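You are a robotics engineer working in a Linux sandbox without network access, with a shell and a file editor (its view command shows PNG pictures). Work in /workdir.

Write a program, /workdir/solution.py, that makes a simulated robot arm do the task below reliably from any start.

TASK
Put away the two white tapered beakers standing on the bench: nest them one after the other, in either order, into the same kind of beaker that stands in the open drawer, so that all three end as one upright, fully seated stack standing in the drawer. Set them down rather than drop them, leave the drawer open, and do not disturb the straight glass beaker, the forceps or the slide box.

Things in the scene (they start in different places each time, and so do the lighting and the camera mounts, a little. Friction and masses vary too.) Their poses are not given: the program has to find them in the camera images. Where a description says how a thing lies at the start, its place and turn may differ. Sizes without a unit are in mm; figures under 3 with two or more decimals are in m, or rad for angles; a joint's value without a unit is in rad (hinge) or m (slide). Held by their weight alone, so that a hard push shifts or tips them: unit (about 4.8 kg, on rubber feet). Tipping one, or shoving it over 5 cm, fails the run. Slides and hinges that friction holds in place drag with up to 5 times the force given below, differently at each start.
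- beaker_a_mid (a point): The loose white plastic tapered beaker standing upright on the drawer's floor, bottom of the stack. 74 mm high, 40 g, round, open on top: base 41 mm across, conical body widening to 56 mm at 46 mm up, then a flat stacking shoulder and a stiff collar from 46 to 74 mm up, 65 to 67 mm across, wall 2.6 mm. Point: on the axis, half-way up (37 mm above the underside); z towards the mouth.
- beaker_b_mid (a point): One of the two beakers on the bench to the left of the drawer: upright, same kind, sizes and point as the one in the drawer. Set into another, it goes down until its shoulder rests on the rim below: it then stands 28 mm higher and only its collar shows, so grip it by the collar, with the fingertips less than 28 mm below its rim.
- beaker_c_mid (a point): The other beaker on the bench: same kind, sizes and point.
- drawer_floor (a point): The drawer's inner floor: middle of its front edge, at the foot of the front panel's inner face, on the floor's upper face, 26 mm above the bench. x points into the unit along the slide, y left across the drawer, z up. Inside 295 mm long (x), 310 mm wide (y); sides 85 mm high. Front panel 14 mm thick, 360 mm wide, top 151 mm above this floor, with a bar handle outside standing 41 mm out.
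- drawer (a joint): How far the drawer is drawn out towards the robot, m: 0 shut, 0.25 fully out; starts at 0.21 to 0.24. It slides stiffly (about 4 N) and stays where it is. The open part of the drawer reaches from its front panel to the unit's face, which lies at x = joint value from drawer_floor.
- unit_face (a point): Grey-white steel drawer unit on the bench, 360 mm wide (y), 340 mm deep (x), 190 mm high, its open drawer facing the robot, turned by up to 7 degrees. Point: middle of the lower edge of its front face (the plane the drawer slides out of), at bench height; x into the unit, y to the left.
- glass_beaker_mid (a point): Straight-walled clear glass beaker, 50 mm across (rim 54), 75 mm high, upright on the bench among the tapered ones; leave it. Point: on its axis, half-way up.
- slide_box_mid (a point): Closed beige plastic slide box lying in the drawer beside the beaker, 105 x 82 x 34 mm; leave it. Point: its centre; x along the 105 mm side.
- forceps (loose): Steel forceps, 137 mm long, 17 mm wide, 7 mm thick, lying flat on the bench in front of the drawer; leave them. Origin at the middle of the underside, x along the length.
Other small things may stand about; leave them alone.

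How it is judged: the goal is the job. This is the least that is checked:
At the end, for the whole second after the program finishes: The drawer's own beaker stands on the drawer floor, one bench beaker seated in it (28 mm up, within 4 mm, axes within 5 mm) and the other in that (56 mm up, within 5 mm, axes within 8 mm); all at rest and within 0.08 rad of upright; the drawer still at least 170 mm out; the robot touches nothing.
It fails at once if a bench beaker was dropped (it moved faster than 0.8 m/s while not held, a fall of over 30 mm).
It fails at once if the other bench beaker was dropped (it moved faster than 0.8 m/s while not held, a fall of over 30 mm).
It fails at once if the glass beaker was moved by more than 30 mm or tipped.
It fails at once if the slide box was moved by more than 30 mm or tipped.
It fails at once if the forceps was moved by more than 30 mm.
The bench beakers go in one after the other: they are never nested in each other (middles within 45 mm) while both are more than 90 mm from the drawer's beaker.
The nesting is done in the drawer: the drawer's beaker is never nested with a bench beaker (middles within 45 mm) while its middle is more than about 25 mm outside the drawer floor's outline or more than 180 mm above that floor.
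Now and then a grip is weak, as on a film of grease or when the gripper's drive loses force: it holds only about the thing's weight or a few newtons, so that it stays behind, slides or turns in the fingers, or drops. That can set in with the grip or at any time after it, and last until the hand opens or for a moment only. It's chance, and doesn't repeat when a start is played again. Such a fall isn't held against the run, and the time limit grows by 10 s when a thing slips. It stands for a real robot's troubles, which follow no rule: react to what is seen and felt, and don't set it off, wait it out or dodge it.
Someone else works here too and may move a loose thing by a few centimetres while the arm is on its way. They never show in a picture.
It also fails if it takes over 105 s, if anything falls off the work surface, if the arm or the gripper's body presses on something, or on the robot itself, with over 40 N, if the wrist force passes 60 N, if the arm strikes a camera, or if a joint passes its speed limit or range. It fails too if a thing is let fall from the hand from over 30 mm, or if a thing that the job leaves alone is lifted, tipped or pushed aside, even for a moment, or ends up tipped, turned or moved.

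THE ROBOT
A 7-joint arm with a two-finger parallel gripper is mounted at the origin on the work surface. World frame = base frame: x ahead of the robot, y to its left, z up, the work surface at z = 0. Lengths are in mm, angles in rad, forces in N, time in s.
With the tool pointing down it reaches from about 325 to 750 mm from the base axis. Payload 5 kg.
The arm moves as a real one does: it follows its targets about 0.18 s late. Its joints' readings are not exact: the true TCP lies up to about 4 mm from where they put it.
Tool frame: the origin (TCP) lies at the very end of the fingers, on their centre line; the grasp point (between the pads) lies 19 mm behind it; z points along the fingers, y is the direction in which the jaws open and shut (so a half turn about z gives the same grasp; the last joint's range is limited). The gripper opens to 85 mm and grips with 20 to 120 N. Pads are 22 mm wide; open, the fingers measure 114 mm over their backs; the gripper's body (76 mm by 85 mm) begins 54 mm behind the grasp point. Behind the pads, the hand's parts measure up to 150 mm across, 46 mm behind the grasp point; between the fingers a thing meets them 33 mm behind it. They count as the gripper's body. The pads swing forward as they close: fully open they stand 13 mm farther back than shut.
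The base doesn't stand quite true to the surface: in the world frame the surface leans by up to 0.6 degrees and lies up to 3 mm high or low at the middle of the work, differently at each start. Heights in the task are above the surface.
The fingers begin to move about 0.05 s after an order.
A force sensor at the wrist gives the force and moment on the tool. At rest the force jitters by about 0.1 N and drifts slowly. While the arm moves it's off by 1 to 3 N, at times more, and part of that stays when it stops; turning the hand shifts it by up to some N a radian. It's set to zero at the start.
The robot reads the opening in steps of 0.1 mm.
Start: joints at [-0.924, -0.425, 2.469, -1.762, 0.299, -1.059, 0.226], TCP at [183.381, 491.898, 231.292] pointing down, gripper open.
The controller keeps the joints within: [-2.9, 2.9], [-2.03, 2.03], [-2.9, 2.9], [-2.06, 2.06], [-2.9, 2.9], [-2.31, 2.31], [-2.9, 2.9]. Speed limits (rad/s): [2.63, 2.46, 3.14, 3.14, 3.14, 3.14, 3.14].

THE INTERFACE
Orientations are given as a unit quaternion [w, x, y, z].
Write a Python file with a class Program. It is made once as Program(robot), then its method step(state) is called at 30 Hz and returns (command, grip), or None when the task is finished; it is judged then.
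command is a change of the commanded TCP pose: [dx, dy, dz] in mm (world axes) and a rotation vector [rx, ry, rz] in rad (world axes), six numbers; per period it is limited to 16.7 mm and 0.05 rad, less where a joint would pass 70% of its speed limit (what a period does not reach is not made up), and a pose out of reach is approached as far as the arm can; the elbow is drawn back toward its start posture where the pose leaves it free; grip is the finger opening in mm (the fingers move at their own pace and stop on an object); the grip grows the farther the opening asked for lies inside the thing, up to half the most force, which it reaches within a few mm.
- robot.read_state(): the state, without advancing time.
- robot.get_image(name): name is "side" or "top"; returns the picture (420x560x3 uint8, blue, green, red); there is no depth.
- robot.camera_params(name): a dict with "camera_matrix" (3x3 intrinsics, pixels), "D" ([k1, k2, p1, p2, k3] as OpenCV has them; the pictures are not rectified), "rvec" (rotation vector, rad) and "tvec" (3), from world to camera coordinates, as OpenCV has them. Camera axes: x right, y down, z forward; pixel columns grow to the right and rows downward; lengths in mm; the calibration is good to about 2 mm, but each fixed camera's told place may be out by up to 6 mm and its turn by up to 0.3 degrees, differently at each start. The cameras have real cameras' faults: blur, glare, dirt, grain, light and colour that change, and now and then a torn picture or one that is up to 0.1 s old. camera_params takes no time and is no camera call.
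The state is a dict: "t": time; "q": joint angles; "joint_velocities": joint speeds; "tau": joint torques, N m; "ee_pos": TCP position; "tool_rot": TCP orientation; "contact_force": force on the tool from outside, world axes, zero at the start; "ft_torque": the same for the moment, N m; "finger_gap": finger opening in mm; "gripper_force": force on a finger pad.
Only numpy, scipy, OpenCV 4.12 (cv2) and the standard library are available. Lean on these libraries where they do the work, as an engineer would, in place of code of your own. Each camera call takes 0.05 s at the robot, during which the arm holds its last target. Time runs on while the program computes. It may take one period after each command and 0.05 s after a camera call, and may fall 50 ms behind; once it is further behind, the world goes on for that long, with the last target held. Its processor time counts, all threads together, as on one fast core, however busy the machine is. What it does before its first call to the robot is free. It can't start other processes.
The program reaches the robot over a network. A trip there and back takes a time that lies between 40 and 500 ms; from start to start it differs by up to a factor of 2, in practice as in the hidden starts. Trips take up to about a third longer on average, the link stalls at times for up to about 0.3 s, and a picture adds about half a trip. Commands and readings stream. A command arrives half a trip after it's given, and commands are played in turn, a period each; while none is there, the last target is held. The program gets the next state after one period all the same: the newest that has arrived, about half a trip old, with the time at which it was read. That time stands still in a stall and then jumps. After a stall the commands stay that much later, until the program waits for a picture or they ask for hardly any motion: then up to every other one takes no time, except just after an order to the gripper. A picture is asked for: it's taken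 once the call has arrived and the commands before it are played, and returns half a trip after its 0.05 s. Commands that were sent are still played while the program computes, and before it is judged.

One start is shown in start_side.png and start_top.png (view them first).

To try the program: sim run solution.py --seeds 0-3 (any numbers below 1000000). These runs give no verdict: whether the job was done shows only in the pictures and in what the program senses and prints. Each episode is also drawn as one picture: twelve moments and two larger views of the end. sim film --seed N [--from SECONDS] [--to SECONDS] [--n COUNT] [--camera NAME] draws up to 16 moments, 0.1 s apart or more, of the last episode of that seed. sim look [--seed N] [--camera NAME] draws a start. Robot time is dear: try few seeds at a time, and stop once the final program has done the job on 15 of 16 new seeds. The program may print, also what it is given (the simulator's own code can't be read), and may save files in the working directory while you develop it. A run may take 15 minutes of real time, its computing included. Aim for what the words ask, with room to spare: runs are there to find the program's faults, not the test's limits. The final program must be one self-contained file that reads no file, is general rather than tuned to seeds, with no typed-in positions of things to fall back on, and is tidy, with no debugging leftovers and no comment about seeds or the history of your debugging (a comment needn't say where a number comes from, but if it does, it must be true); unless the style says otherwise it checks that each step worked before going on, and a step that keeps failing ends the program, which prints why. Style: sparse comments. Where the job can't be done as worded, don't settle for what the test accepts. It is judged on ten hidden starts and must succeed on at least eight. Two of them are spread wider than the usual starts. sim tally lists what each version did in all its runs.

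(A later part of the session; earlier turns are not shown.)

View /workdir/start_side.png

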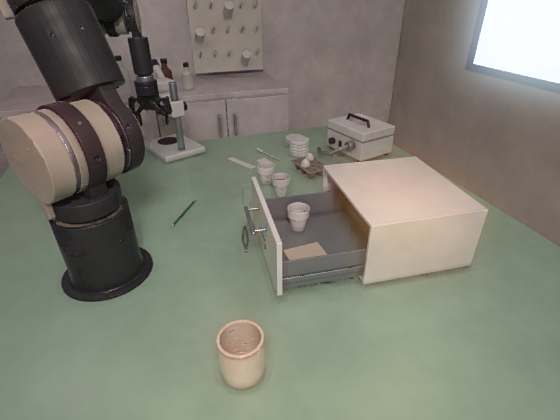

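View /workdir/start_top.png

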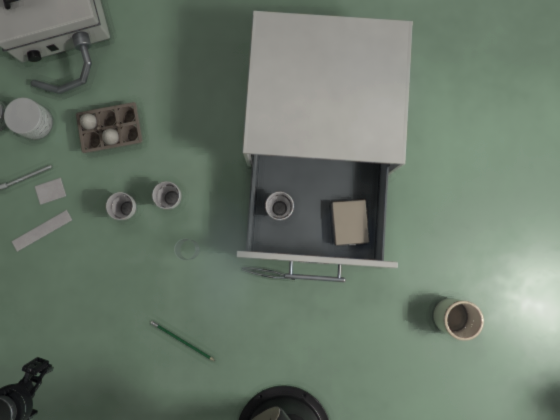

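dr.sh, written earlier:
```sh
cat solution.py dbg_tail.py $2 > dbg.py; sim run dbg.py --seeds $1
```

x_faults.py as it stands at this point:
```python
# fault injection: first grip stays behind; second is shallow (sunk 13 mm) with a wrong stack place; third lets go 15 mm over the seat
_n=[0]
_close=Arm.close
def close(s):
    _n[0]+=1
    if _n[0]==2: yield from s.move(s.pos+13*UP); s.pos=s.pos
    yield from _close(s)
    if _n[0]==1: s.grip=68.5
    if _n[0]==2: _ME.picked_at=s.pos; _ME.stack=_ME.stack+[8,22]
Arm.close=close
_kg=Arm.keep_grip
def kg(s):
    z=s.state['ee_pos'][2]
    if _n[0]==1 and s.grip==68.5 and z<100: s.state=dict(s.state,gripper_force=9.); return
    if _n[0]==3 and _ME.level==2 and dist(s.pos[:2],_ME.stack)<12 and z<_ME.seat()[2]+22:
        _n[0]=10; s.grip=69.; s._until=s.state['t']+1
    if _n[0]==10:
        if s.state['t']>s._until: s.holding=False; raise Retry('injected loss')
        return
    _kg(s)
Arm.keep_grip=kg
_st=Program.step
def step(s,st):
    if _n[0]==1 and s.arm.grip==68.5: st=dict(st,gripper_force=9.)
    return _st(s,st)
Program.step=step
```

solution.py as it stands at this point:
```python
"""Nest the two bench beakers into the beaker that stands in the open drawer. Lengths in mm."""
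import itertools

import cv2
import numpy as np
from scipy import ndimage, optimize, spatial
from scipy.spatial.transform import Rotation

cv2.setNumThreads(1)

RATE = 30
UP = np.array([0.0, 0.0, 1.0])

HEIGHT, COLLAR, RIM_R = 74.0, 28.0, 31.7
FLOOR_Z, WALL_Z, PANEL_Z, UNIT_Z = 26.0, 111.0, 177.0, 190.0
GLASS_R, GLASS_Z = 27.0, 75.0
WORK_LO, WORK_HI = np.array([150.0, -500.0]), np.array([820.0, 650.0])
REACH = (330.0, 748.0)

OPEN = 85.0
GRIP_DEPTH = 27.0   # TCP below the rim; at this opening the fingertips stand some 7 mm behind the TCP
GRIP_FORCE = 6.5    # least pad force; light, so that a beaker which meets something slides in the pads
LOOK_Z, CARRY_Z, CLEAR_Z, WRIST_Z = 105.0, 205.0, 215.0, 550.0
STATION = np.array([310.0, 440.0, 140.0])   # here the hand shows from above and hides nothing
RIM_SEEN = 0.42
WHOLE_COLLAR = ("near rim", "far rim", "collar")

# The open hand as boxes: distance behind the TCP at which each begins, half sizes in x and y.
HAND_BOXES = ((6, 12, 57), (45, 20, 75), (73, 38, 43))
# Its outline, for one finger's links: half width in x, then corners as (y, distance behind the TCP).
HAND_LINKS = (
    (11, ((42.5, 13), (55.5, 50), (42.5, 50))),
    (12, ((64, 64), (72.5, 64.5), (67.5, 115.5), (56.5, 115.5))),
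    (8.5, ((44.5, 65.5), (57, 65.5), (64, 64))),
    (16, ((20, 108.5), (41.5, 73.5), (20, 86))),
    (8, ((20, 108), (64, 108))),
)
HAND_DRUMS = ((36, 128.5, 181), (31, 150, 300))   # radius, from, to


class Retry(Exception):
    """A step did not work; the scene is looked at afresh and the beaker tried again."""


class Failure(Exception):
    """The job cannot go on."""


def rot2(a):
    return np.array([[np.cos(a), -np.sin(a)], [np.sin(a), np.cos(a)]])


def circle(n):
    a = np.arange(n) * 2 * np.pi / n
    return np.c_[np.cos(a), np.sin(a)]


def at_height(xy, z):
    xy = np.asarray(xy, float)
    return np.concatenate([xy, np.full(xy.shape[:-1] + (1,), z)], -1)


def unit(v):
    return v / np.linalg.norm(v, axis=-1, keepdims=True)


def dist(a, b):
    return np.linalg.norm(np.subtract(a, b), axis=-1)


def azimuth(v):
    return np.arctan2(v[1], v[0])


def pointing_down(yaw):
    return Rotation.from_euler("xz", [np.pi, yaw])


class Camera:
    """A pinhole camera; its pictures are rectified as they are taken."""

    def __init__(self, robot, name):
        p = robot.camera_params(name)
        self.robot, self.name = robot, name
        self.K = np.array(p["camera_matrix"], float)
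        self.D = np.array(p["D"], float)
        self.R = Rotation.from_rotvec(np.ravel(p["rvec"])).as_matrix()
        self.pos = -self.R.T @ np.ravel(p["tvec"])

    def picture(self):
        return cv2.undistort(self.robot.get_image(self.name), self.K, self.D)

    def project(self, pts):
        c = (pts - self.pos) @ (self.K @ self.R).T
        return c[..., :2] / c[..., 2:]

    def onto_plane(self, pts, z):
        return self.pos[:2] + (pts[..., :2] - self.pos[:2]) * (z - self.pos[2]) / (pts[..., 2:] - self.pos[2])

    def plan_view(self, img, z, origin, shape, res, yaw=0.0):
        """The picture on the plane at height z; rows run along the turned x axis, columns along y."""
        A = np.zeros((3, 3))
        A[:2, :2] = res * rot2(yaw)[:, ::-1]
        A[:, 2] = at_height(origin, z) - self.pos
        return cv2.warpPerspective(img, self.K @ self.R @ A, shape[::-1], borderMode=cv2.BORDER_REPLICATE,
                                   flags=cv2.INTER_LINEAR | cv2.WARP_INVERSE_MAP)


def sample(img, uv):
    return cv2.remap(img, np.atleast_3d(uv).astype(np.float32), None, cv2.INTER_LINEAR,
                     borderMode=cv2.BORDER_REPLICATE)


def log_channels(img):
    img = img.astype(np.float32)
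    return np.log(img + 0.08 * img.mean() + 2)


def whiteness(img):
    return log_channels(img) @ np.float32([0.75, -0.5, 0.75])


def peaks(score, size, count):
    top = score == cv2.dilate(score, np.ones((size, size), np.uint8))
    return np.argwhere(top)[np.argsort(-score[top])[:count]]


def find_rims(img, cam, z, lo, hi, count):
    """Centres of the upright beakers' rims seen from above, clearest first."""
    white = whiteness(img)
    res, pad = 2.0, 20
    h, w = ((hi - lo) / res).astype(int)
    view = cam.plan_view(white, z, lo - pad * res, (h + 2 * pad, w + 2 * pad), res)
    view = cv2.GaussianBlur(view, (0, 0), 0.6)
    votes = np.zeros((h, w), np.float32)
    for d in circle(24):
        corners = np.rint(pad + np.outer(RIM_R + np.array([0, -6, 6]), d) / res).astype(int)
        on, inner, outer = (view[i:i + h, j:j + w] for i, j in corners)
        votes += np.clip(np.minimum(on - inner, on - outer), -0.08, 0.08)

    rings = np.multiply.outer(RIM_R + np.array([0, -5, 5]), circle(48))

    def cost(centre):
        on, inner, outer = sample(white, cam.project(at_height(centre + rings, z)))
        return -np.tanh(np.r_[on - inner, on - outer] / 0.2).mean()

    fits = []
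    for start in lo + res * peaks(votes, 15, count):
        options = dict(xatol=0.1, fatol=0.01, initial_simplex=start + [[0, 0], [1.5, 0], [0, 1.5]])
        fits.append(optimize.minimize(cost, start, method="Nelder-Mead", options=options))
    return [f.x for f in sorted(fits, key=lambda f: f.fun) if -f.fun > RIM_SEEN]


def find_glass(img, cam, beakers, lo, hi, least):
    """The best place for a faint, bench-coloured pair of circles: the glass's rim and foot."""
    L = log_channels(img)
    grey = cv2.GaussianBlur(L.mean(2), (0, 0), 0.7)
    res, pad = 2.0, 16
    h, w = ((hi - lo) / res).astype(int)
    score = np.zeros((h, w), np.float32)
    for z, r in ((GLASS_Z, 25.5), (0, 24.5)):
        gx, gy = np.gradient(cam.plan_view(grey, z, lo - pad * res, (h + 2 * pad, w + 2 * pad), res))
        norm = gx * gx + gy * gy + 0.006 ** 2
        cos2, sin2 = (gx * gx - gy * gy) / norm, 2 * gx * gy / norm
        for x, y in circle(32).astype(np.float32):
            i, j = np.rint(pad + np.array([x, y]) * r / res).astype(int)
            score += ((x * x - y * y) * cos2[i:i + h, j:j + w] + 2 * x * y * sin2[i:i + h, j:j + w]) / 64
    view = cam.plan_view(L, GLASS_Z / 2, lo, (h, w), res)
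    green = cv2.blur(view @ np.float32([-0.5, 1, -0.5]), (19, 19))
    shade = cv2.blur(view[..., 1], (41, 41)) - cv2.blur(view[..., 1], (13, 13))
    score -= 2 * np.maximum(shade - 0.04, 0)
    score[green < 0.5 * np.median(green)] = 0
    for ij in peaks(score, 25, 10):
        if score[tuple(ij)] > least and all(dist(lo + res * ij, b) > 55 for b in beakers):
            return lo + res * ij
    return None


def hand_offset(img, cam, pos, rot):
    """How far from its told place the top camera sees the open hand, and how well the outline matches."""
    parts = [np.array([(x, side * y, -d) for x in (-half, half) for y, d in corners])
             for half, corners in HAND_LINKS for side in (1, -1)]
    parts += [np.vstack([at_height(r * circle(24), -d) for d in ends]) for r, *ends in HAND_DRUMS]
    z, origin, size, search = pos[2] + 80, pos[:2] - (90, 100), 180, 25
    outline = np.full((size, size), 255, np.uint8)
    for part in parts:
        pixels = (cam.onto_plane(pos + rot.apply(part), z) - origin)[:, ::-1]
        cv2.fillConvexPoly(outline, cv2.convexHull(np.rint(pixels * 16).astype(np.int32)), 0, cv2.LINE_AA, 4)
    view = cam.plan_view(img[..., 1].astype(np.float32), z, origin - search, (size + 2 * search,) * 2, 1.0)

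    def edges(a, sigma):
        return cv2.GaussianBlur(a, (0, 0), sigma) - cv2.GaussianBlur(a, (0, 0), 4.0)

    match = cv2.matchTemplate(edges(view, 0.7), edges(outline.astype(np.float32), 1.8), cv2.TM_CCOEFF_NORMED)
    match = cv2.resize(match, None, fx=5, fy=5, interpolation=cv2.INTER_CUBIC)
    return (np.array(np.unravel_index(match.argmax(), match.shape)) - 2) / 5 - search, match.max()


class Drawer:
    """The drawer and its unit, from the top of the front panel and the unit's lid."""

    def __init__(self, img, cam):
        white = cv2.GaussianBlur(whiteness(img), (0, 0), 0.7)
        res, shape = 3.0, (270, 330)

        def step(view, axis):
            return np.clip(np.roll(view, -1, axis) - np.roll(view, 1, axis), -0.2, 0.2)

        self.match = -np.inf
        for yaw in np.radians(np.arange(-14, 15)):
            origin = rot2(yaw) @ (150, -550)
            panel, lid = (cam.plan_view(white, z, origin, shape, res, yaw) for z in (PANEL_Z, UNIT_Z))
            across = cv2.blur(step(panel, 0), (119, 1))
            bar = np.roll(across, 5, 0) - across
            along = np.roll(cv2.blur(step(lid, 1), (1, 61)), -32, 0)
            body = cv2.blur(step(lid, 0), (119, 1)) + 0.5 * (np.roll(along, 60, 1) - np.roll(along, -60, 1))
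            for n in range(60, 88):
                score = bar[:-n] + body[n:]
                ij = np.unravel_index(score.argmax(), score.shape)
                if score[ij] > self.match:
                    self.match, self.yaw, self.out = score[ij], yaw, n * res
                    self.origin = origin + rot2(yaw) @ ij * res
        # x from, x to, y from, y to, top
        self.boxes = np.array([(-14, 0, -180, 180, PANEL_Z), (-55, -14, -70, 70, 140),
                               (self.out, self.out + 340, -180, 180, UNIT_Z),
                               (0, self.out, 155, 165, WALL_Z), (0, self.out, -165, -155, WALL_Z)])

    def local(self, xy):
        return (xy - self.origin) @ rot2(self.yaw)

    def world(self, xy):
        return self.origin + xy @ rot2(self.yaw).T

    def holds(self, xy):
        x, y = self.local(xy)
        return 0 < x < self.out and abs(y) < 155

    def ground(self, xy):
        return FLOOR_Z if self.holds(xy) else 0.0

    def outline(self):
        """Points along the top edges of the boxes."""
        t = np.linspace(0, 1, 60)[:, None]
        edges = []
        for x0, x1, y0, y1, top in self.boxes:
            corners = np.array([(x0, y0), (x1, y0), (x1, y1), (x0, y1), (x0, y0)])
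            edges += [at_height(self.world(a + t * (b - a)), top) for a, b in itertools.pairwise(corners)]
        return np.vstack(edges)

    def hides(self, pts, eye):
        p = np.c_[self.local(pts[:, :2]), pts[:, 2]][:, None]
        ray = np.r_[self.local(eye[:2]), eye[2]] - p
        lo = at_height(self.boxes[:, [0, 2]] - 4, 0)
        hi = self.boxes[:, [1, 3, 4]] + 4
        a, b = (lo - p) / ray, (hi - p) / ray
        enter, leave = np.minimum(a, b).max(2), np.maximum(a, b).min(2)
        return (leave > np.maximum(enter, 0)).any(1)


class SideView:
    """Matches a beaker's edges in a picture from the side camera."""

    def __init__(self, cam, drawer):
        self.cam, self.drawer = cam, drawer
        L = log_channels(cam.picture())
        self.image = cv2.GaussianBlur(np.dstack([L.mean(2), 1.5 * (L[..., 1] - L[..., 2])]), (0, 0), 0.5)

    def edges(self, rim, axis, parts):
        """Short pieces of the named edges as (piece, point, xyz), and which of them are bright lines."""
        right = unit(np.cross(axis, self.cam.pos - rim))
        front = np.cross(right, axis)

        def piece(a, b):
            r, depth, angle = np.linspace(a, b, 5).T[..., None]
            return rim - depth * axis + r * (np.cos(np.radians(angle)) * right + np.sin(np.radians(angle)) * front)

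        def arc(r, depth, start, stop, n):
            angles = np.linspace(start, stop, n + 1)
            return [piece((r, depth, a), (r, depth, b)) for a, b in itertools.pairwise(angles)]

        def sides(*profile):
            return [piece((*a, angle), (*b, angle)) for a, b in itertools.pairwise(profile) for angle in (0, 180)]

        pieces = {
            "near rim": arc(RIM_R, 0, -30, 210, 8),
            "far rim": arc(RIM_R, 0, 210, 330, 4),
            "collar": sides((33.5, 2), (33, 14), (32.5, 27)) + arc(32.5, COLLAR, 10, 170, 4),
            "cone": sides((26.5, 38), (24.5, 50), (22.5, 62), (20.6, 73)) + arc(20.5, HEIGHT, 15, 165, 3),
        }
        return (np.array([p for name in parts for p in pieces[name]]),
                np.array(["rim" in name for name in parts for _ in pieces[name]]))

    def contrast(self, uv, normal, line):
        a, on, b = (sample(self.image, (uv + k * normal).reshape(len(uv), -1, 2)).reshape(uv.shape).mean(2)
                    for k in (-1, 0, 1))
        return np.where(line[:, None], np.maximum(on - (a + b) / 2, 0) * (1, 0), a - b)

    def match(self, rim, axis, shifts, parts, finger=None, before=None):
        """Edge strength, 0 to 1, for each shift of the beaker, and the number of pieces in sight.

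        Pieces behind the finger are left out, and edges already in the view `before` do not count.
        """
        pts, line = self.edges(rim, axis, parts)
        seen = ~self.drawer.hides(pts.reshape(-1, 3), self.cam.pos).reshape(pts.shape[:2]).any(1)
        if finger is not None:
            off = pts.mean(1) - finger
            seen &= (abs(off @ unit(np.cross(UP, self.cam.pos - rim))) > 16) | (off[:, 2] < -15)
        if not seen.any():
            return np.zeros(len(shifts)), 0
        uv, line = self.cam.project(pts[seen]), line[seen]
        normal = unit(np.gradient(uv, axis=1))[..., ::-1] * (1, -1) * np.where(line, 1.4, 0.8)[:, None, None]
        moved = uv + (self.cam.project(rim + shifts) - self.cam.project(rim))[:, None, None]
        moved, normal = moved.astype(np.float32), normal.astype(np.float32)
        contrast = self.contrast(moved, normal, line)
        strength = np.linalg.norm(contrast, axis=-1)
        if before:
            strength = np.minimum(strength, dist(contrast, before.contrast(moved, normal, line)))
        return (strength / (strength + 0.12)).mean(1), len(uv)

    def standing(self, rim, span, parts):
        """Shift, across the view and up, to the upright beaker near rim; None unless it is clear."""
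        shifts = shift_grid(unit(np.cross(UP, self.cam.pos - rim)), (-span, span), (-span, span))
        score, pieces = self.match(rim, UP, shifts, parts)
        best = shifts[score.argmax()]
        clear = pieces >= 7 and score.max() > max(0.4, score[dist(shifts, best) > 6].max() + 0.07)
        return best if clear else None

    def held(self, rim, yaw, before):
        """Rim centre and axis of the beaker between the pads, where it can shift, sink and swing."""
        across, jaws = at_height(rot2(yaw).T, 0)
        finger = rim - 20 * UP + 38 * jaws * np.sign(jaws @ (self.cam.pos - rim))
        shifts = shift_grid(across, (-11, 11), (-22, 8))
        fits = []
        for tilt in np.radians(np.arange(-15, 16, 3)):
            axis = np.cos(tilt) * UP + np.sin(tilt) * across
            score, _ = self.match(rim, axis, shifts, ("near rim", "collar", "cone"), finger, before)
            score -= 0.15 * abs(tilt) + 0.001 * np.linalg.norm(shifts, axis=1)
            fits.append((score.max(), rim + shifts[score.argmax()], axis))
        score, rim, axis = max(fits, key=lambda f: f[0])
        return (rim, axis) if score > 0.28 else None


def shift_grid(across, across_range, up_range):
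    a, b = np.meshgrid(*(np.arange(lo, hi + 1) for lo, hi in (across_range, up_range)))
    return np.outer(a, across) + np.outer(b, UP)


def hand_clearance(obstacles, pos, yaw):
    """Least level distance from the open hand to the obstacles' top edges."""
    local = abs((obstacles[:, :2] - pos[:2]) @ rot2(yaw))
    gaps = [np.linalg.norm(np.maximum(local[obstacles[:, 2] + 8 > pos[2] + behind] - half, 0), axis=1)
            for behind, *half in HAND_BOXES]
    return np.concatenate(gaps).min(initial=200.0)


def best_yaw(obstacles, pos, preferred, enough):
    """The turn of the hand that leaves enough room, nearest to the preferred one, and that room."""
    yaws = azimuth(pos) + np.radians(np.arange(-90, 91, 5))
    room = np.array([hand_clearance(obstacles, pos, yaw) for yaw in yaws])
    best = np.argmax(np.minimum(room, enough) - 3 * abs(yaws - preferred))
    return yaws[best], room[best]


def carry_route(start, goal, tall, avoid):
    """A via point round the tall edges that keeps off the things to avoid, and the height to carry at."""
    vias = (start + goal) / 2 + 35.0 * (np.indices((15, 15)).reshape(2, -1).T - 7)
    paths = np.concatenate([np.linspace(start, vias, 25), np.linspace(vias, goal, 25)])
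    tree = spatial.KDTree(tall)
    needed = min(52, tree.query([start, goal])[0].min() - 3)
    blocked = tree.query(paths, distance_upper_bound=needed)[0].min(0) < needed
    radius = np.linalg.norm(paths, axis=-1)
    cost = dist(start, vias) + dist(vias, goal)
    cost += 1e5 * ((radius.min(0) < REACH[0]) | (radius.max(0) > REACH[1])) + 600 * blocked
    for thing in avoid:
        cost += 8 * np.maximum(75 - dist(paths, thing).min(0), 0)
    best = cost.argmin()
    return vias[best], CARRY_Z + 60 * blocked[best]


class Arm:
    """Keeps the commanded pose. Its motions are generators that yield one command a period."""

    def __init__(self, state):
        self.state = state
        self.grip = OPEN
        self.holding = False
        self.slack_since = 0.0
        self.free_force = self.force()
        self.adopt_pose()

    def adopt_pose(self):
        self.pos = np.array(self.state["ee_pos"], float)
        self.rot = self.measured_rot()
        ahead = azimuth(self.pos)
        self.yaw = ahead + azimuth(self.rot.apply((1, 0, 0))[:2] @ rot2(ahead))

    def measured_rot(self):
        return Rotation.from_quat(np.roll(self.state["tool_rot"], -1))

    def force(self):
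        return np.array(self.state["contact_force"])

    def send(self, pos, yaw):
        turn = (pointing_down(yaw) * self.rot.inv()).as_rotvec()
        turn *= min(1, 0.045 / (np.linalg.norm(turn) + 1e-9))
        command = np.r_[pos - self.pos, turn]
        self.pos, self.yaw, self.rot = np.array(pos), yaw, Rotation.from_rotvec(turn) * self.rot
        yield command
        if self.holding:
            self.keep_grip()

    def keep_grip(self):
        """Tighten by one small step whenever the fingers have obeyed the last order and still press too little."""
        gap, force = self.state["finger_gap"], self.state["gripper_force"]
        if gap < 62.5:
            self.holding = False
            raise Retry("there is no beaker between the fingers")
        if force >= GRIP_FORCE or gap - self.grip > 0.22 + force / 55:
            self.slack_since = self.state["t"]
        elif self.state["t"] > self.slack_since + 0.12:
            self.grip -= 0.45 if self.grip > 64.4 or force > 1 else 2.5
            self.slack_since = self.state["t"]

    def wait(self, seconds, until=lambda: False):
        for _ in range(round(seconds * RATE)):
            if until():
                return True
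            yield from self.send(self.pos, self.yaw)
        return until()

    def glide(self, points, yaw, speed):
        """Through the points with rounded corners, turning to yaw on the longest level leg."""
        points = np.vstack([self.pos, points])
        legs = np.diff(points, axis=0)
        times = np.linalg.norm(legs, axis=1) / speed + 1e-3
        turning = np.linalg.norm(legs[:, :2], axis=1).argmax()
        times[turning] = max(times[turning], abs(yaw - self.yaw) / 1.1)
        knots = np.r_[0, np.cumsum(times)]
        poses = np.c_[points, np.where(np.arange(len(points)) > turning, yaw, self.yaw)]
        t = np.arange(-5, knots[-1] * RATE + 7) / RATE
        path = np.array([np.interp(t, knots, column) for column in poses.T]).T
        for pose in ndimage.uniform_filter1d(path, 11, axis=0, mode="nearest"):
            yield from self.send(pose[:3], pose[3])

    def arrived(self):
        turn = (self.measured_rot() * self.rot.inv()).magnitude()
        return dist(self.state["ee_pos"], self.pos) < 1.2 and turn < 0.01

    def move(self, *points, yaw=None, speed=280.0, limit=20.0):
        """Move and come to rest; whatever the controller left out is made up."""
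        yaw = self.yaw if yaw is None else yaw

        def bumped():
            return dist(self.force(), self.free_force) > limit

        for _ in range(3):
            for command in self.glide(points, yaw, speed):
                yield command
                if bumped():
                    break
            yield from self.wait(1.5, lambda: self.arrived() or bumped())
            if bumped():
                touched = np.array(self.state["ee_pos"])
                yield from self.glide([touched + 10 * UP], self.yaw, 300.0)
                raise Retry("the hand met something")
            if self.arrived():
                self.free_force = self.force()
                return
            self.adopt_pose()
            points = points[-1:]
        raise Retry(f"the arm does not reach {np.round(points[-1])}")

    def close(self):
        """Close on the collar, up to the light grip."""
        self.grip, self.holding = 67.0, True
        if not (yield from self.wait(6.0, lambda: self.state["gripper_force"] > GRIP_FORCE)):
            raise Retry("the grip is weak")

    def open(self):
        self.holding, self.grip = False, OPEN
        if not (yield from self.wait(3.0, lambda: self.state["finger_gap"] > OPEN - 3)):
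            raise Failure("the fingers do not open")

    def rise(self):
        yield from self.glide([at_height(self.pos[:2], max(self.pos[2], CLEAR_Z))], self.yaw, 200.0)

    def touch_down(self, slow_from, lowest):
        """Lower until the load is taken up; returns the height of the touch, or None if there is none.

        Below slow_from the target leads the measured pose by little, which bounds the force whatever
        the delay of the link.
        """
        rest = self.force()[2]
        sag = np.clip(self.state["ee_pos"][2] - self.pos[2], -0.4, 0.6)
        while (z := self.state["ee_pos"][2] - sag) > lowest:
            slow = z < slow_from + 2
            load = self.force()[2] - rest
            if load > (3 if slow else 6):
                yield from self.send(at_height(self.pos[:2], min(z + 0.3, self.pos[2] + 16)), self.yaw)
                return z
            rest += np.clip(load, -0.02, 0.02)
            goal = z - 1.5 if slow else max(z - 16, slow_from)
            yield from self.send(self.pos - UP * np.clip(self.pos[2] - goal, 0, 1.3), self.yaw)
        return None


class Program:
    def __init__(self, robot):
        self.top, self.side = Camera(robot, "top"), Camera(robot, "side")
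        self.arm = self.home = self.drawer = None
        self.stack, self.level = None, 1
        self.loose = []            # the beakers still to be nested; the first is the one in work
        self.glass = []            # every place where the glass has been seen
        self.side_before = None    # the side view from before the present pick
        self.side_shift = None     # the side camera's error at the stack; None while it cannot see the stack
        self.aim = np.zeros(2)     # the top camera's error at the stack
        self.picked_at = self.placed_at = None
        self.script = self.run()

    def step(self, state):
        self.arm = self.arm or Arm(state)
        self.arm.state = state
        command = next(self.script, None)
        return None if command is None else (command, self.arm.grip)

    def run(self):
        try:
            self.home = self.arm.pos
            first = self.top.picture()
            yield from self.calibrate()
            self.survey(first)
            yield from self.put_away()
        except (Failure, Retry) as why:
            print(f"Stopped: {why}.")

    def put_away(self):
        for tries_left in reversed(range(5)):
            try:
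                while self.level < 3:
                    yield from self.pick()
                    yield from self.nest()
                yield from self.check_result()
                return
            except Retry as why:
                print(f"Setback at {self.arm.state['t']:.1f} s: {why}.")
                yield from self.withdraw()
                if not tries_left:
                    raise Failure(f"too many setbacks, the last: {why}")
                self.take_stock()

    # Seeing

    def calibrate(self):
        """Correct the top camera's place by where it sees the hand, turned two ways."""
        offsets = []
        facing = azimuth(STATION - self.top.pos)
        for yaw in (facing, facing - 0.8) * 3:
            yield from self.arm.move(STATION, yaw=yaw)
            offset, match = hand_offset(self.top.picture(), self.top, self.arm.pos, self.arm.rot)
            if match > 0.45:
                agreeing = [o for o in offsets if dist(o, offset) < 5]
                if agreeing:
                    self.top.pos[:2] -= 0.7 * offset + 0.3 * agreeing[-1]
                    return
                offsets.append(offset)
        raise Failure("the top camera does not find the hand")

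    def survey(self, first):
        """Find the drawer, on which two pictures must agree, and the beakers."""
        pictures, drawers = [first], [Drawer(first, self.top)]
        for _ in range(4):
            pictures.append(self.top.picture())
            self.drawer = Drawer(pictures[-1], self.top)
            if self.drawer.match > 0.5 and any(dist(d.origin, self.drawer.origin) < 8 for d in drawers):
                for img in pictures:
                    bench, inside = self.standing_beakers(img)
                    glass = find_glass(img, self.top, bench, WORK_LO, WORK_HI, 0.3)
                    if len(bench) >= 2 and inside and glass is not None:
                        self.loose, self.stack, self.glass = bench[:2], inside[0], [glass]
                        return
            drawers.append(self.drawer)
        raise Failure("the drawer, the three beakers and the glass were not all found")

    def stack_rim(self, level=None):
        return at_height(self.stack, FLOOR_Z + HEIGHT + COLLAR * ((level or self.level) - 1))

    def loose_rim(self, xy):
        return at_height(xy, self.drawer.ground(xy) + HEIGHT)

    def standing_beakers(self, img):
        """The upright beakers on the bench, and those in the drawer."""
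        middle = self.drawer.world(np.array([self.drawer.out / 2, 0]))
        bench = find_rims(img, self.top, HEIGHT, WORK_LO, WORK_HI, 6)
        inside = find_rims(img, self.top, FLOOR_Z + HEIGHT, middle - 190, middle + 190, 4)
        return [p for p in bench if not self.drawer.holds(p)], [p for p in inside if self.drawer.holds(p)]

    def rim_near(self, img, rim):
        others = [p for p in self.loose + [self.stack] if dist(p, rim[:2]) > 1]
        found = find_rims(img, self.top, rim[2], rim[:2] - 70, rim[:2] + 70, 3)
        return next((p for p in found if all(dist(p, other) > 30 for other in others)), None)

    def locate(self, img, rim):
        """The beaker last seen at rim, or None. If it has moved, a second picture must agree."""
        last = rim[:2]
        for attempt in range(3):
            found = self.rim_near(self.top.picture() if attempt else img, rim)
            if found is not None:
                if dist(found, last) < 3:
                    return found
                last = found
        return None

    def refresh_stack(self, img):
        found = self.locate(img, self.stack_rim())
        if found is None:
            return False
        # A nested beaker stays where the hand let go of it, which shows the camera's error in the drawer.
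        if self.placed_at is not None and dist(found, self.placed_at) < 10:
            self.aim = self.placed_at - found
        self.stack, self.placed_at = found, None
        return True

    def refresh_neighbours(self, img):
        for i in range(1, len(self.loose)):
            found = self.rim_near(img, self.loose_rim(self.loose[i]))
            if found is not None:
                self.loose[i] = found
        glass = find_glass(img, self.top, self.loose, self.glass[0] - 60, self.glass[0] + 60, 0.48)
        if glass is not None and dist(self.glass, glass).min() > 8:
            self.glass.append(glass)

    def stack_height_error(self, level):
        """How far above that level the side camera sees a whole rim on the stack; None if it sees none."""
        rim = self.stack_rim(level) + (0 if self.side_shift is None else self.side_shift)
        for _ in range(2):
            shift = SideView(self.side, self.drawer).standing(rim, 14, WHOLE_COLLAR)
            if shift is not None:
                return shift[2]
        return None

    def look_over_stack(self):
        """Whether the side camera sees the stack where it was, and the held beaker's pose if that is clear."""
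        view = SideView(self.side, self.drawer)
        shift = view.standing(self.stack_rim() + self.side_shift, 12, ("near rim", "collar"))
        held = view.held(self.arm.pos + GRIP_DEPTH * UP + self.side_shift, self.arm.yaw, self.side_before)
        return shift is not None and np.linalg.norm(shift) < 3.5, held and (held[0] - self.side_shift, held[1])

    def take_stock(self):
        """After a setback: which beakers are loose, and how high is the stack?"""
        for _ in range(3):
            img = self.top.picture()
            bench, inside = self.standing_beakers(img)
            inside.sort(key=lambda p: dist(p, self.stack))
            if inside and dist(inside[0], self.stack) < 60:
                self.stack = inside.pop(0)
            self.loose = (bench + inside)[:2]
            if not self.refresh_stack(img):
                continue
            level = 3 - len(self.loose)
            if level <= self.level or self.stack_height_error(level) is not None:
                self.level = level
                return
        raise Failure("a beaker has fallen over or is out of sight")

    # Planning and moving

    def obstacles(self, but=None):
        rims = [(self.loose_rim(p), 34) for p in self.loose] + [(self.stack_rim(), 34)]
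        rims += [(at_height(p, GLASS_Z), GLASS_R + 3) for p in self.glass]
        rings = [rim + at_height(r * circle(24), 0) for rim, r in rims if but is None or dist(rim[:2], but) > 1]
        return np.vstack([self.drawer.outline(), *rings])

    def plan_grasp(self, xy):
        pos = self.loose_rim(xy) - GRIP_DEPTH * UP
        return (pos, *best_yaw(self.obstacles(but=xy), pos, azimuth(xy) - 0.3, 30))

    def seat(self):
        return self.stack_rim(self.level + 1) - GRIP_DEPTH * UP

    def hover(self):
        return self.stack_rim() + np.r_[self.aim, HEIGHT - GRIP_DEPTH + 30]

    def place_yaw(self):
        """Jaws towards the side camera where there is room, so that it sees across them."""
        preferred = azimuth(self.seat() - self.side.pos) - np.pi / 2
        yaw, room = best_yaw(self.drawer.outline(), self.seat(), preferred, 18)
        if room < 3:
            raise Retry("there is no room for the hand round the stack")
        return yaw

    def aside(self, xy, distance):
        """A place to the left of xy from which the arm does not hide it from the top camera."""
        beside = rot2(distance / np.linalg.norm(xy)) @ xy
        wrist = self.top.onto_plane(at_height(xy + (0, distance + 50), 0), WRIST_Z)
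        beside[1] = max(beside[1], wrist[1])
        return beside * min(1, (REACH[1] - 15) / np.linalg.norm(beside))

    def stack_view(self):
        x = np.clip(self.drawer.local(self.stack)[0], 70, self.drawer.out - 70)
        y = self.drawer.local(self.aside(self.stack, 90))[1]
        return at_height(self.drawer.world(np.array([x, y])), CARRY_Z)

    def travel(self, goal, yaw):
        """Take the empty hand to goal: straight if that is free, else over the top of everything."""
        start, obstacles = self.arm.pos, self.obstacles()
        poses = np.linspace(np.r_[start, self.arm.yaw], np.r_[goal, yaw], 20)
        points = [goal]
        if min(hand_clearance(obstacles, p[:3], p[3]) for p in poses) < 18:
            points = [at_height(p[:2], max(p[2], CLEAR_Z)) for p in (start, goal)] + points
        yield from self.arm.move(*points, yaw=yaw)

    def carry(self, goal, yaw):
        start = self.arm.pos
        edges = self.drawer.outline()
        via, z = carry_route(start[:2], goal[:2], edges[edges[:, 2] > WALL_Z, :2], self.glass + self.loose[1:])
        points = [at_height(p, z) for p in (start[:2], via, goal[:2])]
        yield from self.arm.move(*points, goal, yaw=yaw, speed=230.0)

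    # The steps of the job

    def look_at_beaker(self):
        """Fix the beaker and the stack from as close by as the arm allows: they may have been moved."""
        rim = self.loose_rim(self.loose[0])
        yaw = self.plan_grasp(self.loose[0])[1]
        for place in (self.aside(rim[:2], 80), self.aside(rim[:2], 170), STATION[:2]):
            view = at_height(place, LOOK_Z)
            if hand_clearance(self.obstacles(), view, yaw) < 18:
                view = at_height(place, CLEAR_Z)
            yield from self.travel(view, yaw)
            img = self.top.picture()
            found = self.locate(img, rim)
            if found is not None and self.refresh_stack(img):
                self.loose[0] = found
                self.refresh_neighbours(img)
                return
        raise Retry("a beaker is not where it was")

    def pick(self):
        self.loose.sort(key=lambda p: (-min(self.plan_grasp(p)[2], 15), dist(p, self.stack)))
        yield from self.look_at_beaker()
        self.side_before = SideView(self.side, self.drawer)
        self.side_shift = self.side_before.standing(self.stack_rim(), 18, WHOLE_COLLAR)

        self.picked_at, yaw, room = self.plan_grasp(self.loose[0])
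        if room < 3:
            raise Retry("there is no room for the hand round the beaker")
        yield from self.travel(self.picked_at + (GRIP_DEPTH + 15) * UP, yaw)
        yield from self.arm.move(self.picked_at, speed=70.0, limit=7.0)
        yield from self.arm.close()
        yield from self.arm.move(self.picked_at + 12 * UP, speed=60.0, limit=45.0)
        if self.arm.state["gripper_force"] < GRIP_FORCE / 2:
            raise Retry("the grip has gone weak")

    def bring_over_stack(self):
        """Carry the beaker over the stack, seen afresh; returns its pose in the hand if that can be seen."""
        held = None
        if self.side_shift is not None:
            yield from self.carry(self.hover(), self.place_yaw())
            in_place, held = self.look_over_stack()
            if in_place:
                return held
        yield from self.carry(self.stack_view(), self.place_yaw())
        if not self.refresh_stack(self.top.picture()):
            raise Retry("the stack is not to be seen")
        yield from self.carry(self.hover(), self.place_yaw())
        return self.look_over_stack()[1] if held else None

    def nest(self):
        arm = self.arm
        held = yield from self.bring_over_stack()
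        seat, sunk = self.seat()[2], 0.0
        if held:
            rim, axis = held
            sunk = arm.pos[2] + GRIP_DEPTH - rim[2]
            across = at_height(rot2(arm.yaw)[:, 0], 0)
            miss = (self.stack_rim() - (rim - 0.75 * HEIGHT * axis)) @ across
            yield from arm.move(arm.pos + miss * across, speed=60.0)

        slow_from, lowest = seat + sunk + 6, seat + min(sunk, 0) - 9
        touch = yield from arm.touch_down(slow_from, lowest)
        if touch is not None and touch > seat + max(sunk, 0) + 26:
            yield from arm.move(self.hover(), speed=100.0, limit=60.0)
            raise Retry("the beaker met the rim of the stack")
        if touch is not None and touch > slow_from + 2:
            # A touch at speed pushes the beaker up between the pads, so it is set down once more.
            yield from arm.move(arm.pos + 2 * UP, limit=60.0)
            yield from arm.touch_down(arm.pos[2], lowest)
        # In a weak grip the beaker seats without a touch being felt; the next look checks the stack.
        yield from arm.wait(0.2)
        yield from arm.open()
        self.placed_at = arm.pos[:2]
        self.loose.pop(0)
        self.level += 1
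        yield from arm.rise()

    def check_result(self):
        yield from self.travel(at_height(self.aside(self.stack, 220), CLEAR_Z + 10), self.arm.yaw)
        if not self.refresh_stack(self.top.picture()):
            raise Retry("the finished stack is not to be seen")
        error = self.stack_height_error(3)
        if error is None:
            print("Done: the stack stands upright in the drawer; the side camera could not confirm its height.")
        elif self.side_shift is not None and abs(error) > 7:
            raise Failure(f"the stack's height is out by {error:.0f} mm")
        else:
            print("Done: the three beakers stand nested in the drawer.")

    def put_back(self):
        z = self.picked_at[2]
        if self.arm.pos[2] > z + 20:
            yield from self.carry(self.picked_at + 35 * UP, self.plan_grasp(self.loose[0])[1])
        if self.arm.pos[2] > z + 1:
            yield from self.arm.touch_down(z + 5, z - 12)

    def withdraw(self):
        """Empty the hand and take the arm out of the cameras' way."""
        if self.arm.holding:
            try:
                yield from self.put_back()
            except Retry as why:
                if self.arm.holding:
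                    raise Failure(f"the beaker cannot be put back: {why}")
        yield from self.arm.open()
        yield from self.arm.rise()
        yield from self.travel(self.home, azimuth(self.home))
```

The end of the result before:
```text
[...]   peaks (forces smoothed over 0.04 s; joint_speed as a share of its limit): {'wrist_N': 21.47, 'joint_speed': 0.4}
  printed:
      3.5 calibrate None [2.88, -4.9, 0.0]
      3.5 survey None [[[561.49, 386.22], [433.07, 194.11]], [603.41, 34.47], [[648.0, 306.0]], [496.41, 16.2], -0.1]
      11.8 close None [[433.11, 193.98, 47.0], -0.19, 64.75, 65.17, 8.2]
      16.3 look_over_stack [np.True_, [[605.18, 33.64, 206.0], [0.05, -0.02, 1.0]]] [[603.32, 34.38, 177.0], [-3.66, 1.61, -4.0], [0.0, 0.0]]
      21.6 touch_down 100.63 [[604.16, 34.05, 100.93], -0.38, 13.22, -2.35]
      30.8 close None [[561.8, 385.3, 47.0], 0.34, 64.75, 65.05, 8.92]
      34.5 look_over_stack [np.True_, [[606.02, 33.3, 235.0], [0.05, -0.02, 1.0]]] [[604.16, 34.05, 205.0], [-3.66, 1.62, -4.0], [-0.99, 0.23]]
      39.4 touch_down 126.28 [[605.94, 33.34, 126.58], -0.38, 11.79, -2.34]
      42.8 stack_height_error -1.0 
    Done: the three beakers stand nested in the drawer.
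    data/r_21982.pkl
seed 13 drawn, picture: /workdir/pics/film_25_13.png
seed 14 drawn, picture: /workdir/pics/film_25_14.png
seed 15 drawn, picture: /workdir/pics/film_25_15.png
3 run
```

```bash
cd /workdir; python3 - <<'E'
s=open('solution.py').read()
def rep(a,b):
    global s
    assert s.count(a)==1,(a,s.count(a)); s=s.replace(a,b)
def between(a,b,new):
    global s
    i=s.index(a);j=s.index(b,i) if b else len(s); s=s[:i]+new+s[j:]
rep('''            yield from arm.touch_down(arm.pos[2], lowest)
        # In a weak grip the beaker seats without a touch being felt; the next look checks the stack.
        yield from arm.wait(0.2)
        yield from arm.open()
''','''            touch = yield from arm.touch_down(arm.pos[2], lowest)
        yield from arm.wait(0.2)
        yield from arm.open()
        if touch is None:
            # In a weak grip the beaker seats unfelt, so it is let go and the cameras decide.
            raise Retry("no touch was felt")
''')
between("    def check_result","    def put_back",'''    def check_result(self):
        yield from self.travel(at_height(self.aside(self.stack, 220), CLEAR_Z + 10), self.arm.yaw)
        if not self.refresh_stack(self.top.picture()):
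            raise Retry("the finished stack is not to be seen")
        error = self.stack_height_error(3)
        if error is None:
            yield from self.withdraw()
            self.take_stock()
            if self.loose:
                raise Retry("a beaker is still loose")
            print("Done: both beakers are put away, but the side camera could not confirm the stack's height.")
        elif self.side_shift is not None and abs(error) > 7:
            raise Failure(f"the stack's height is out by {error:.0f} mm")
        else:
            print("Done: the three beakers stand nested in the drawer.")

''')
open('solution.py','w').write(s)
s=open('x_faults.py').read()
rep("if _n[0]==1 and s.arm.grip==68.5:","if _n[0]==1 and s.arm.grip==68.5 and st['ee_pos'][2]<100:")
open('x_faults.py','w').write(s)
E
cat > x_faults2.py <<'E'
# fault injection: first descent is 22 mm off (meets the rim), so the beaker has to be put back
_k=[0]
_b=Program.bring_over_stack
def b(s):
    h=yield from _b(s); _k[0]+=1
    if _k[0]==1:
        yield from s.arm.move(s.arm.pos+[0,17,0]); return None
    return h
Program.bring_over_stack=b
E
sh dr.sh 12 x_faults.py; sh dr.sh 16 x_faults2.py
```

```text
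seed 12: ran (78.14 s, 0.6 s of it while the program computed)
  peaks (forces smoothed over 0.04 s; joint_speed as a share of its limit): {'wrist_N': 16.56, 'joint_speed': 0.41}
  printed:
      4.1 calibrate None [-0.78, -4.24, 0.0]
      4.1 survey None [[[484.24, 314.33], [571.97, 424.51]], [574.99, -42.28], [[578.0, 264.0]], [420.93, -7.72], -0.09]
      10.8 close None [[484.16, 314.77, 47.0], 0.31, 67.0, 67.28, 11.05]
      15.1 look_over_stack [np.True_, None] [[574.99, -42.28, 177.0], [-6.33, 2.99, 4.0], [0.0, 0.0]]
    Setback at 18.7 s: there is no beaker between the fingers.
      23.9 take_stock None [[[484.68, 311.06], [572.03, 424.29]], [575.06, -42.22], 1]
      31.5 close None [[484.63, 311.1, 60.0], 0.31, 67.0, 67.28, 8.67]
      35.6 look_over_stack [np.False_, [[581.07, -19.98, 190.0], [-0.05, 0.01, 1.0]]] [[583.06, -20.22, 177.0], [-6.33, 2.99, 4.0], [0.0, 0.0]]
      40.4 look_over_stack [np.True_, [[575.05, -42.28, 190.0], [0.0, 0.0, 1.0]]] [[575.05, -42.28, 177.0], [-6.33, 2.99, 4.0], [0.0, 0.0]]
      45.9 touch_down 116.49 [[575.05, -42.28, 116.79], -0.34, 9.33, -2.43]
      55.8 close None [[572.43, 423.62, 47.0], 0.38, 66.1, 66.22, 8.16]
      60.9 look_over_stack [np.True_, [[576.88, -43.1, 232.0], [0.0, 0.0, 1.0]]] [[575.05, -42.28, 205.0], [-7.23, 3.43, 3.0], [-0.66, 1.06]]
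    Setback at 65.5 s: injected loss.
      70.8 stack_height_error 1.0 
      70.8 take_stock None [[], [577.68, -44.76], 3]
      75.2 stack_height_error 1.0 
    Done: the three beakers stand nested in the drawer.
    data/r_5631.pkl
seed 12 drawn, picture: /workdir/pics/film_26_12.png
1 run
seed 16: ran (77.08 s, 0.46 s of it while the program computed)
  peaks (forces smoothed over 0.04 s; joint_speed as a share of its limit): {'wrist_N': 22.61, 'joint_speed': 0.76}; upsets: ['beaker_b was moved 20 mm at 5.3 s']
  printed:
      3.6 calibrate None [3.96, 3.3, 0.0]
      3.6 survey None [[[386.93, 163.44], [526.59, 376.75]], [627.42, -164.46], [[632.0, 224.0]], [464.64, -104.28], -0.03]
      12.7 close None [[406.42, 159.78, 47.0], 0.03, 67.0, 67.39, 7.39]
      17.5 look_over_stack [np.True_, [[628.31, -164.56, 201.0], [0.0, 0.0, 1.0]]] [[627.33, -164.39, 177.0], [0.0, 0.0, 5.0], [0.0, 0.0]]
      20.1 touch_down 147.71 [[627.33, -147.39, 148.01], -0.17, 9.89, -2.63]
    Setback at 21.2 s: the beaker met the rim of the stack.
      28.8 touch_down 48.13 [[406.42, 159.78, 48.43], 0.03, 10.94, -1.66]
      32.8 take_stock None [[[406.37, 155.42], [526.46, 376.57]], [628.05, -157.74], 1]
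      41.0 close None [[406.8, 155.08, 47.0], -0.07, 65.65, 65.87, 11.68]
      46.0 look_over_stack [np.True_, [[630.07, -158.0, 201.0], [0.0, 0.0, 1.0]]] [[628.1, -157.69, 177.0], [-0.88, 0.48, 5.0], [0.0, 0.0]]
      53.4 touch_down 102.31 [[626.12, -157.37, 102.61], -0.16, 12.78, -2.7]
      62.1 close None [[526.69, 376.03, 47.0], 0.36, 67.0, 67.28, 10.5]
      66.9 look_over_stack [np.True_, [[628.01, -158.03, 231.0], [0.0, 0.0, 1.0]]] [[626.12, -157.37, 205.0], [0.0, 0.0, 4.0], [-0.73, 1.95]]
      71.6 touch_down 131.92 [[625.49, -157.15, 132.22], -0.34, 11.27, -2.71]
      75.0 stack_height_error 0.0 
    Done: the three beakers stand nested in the drawer.
    data/r_33126.pkl
seed 16 drawn, picture: /workdir/pics/film_27_16.png
1 run
```

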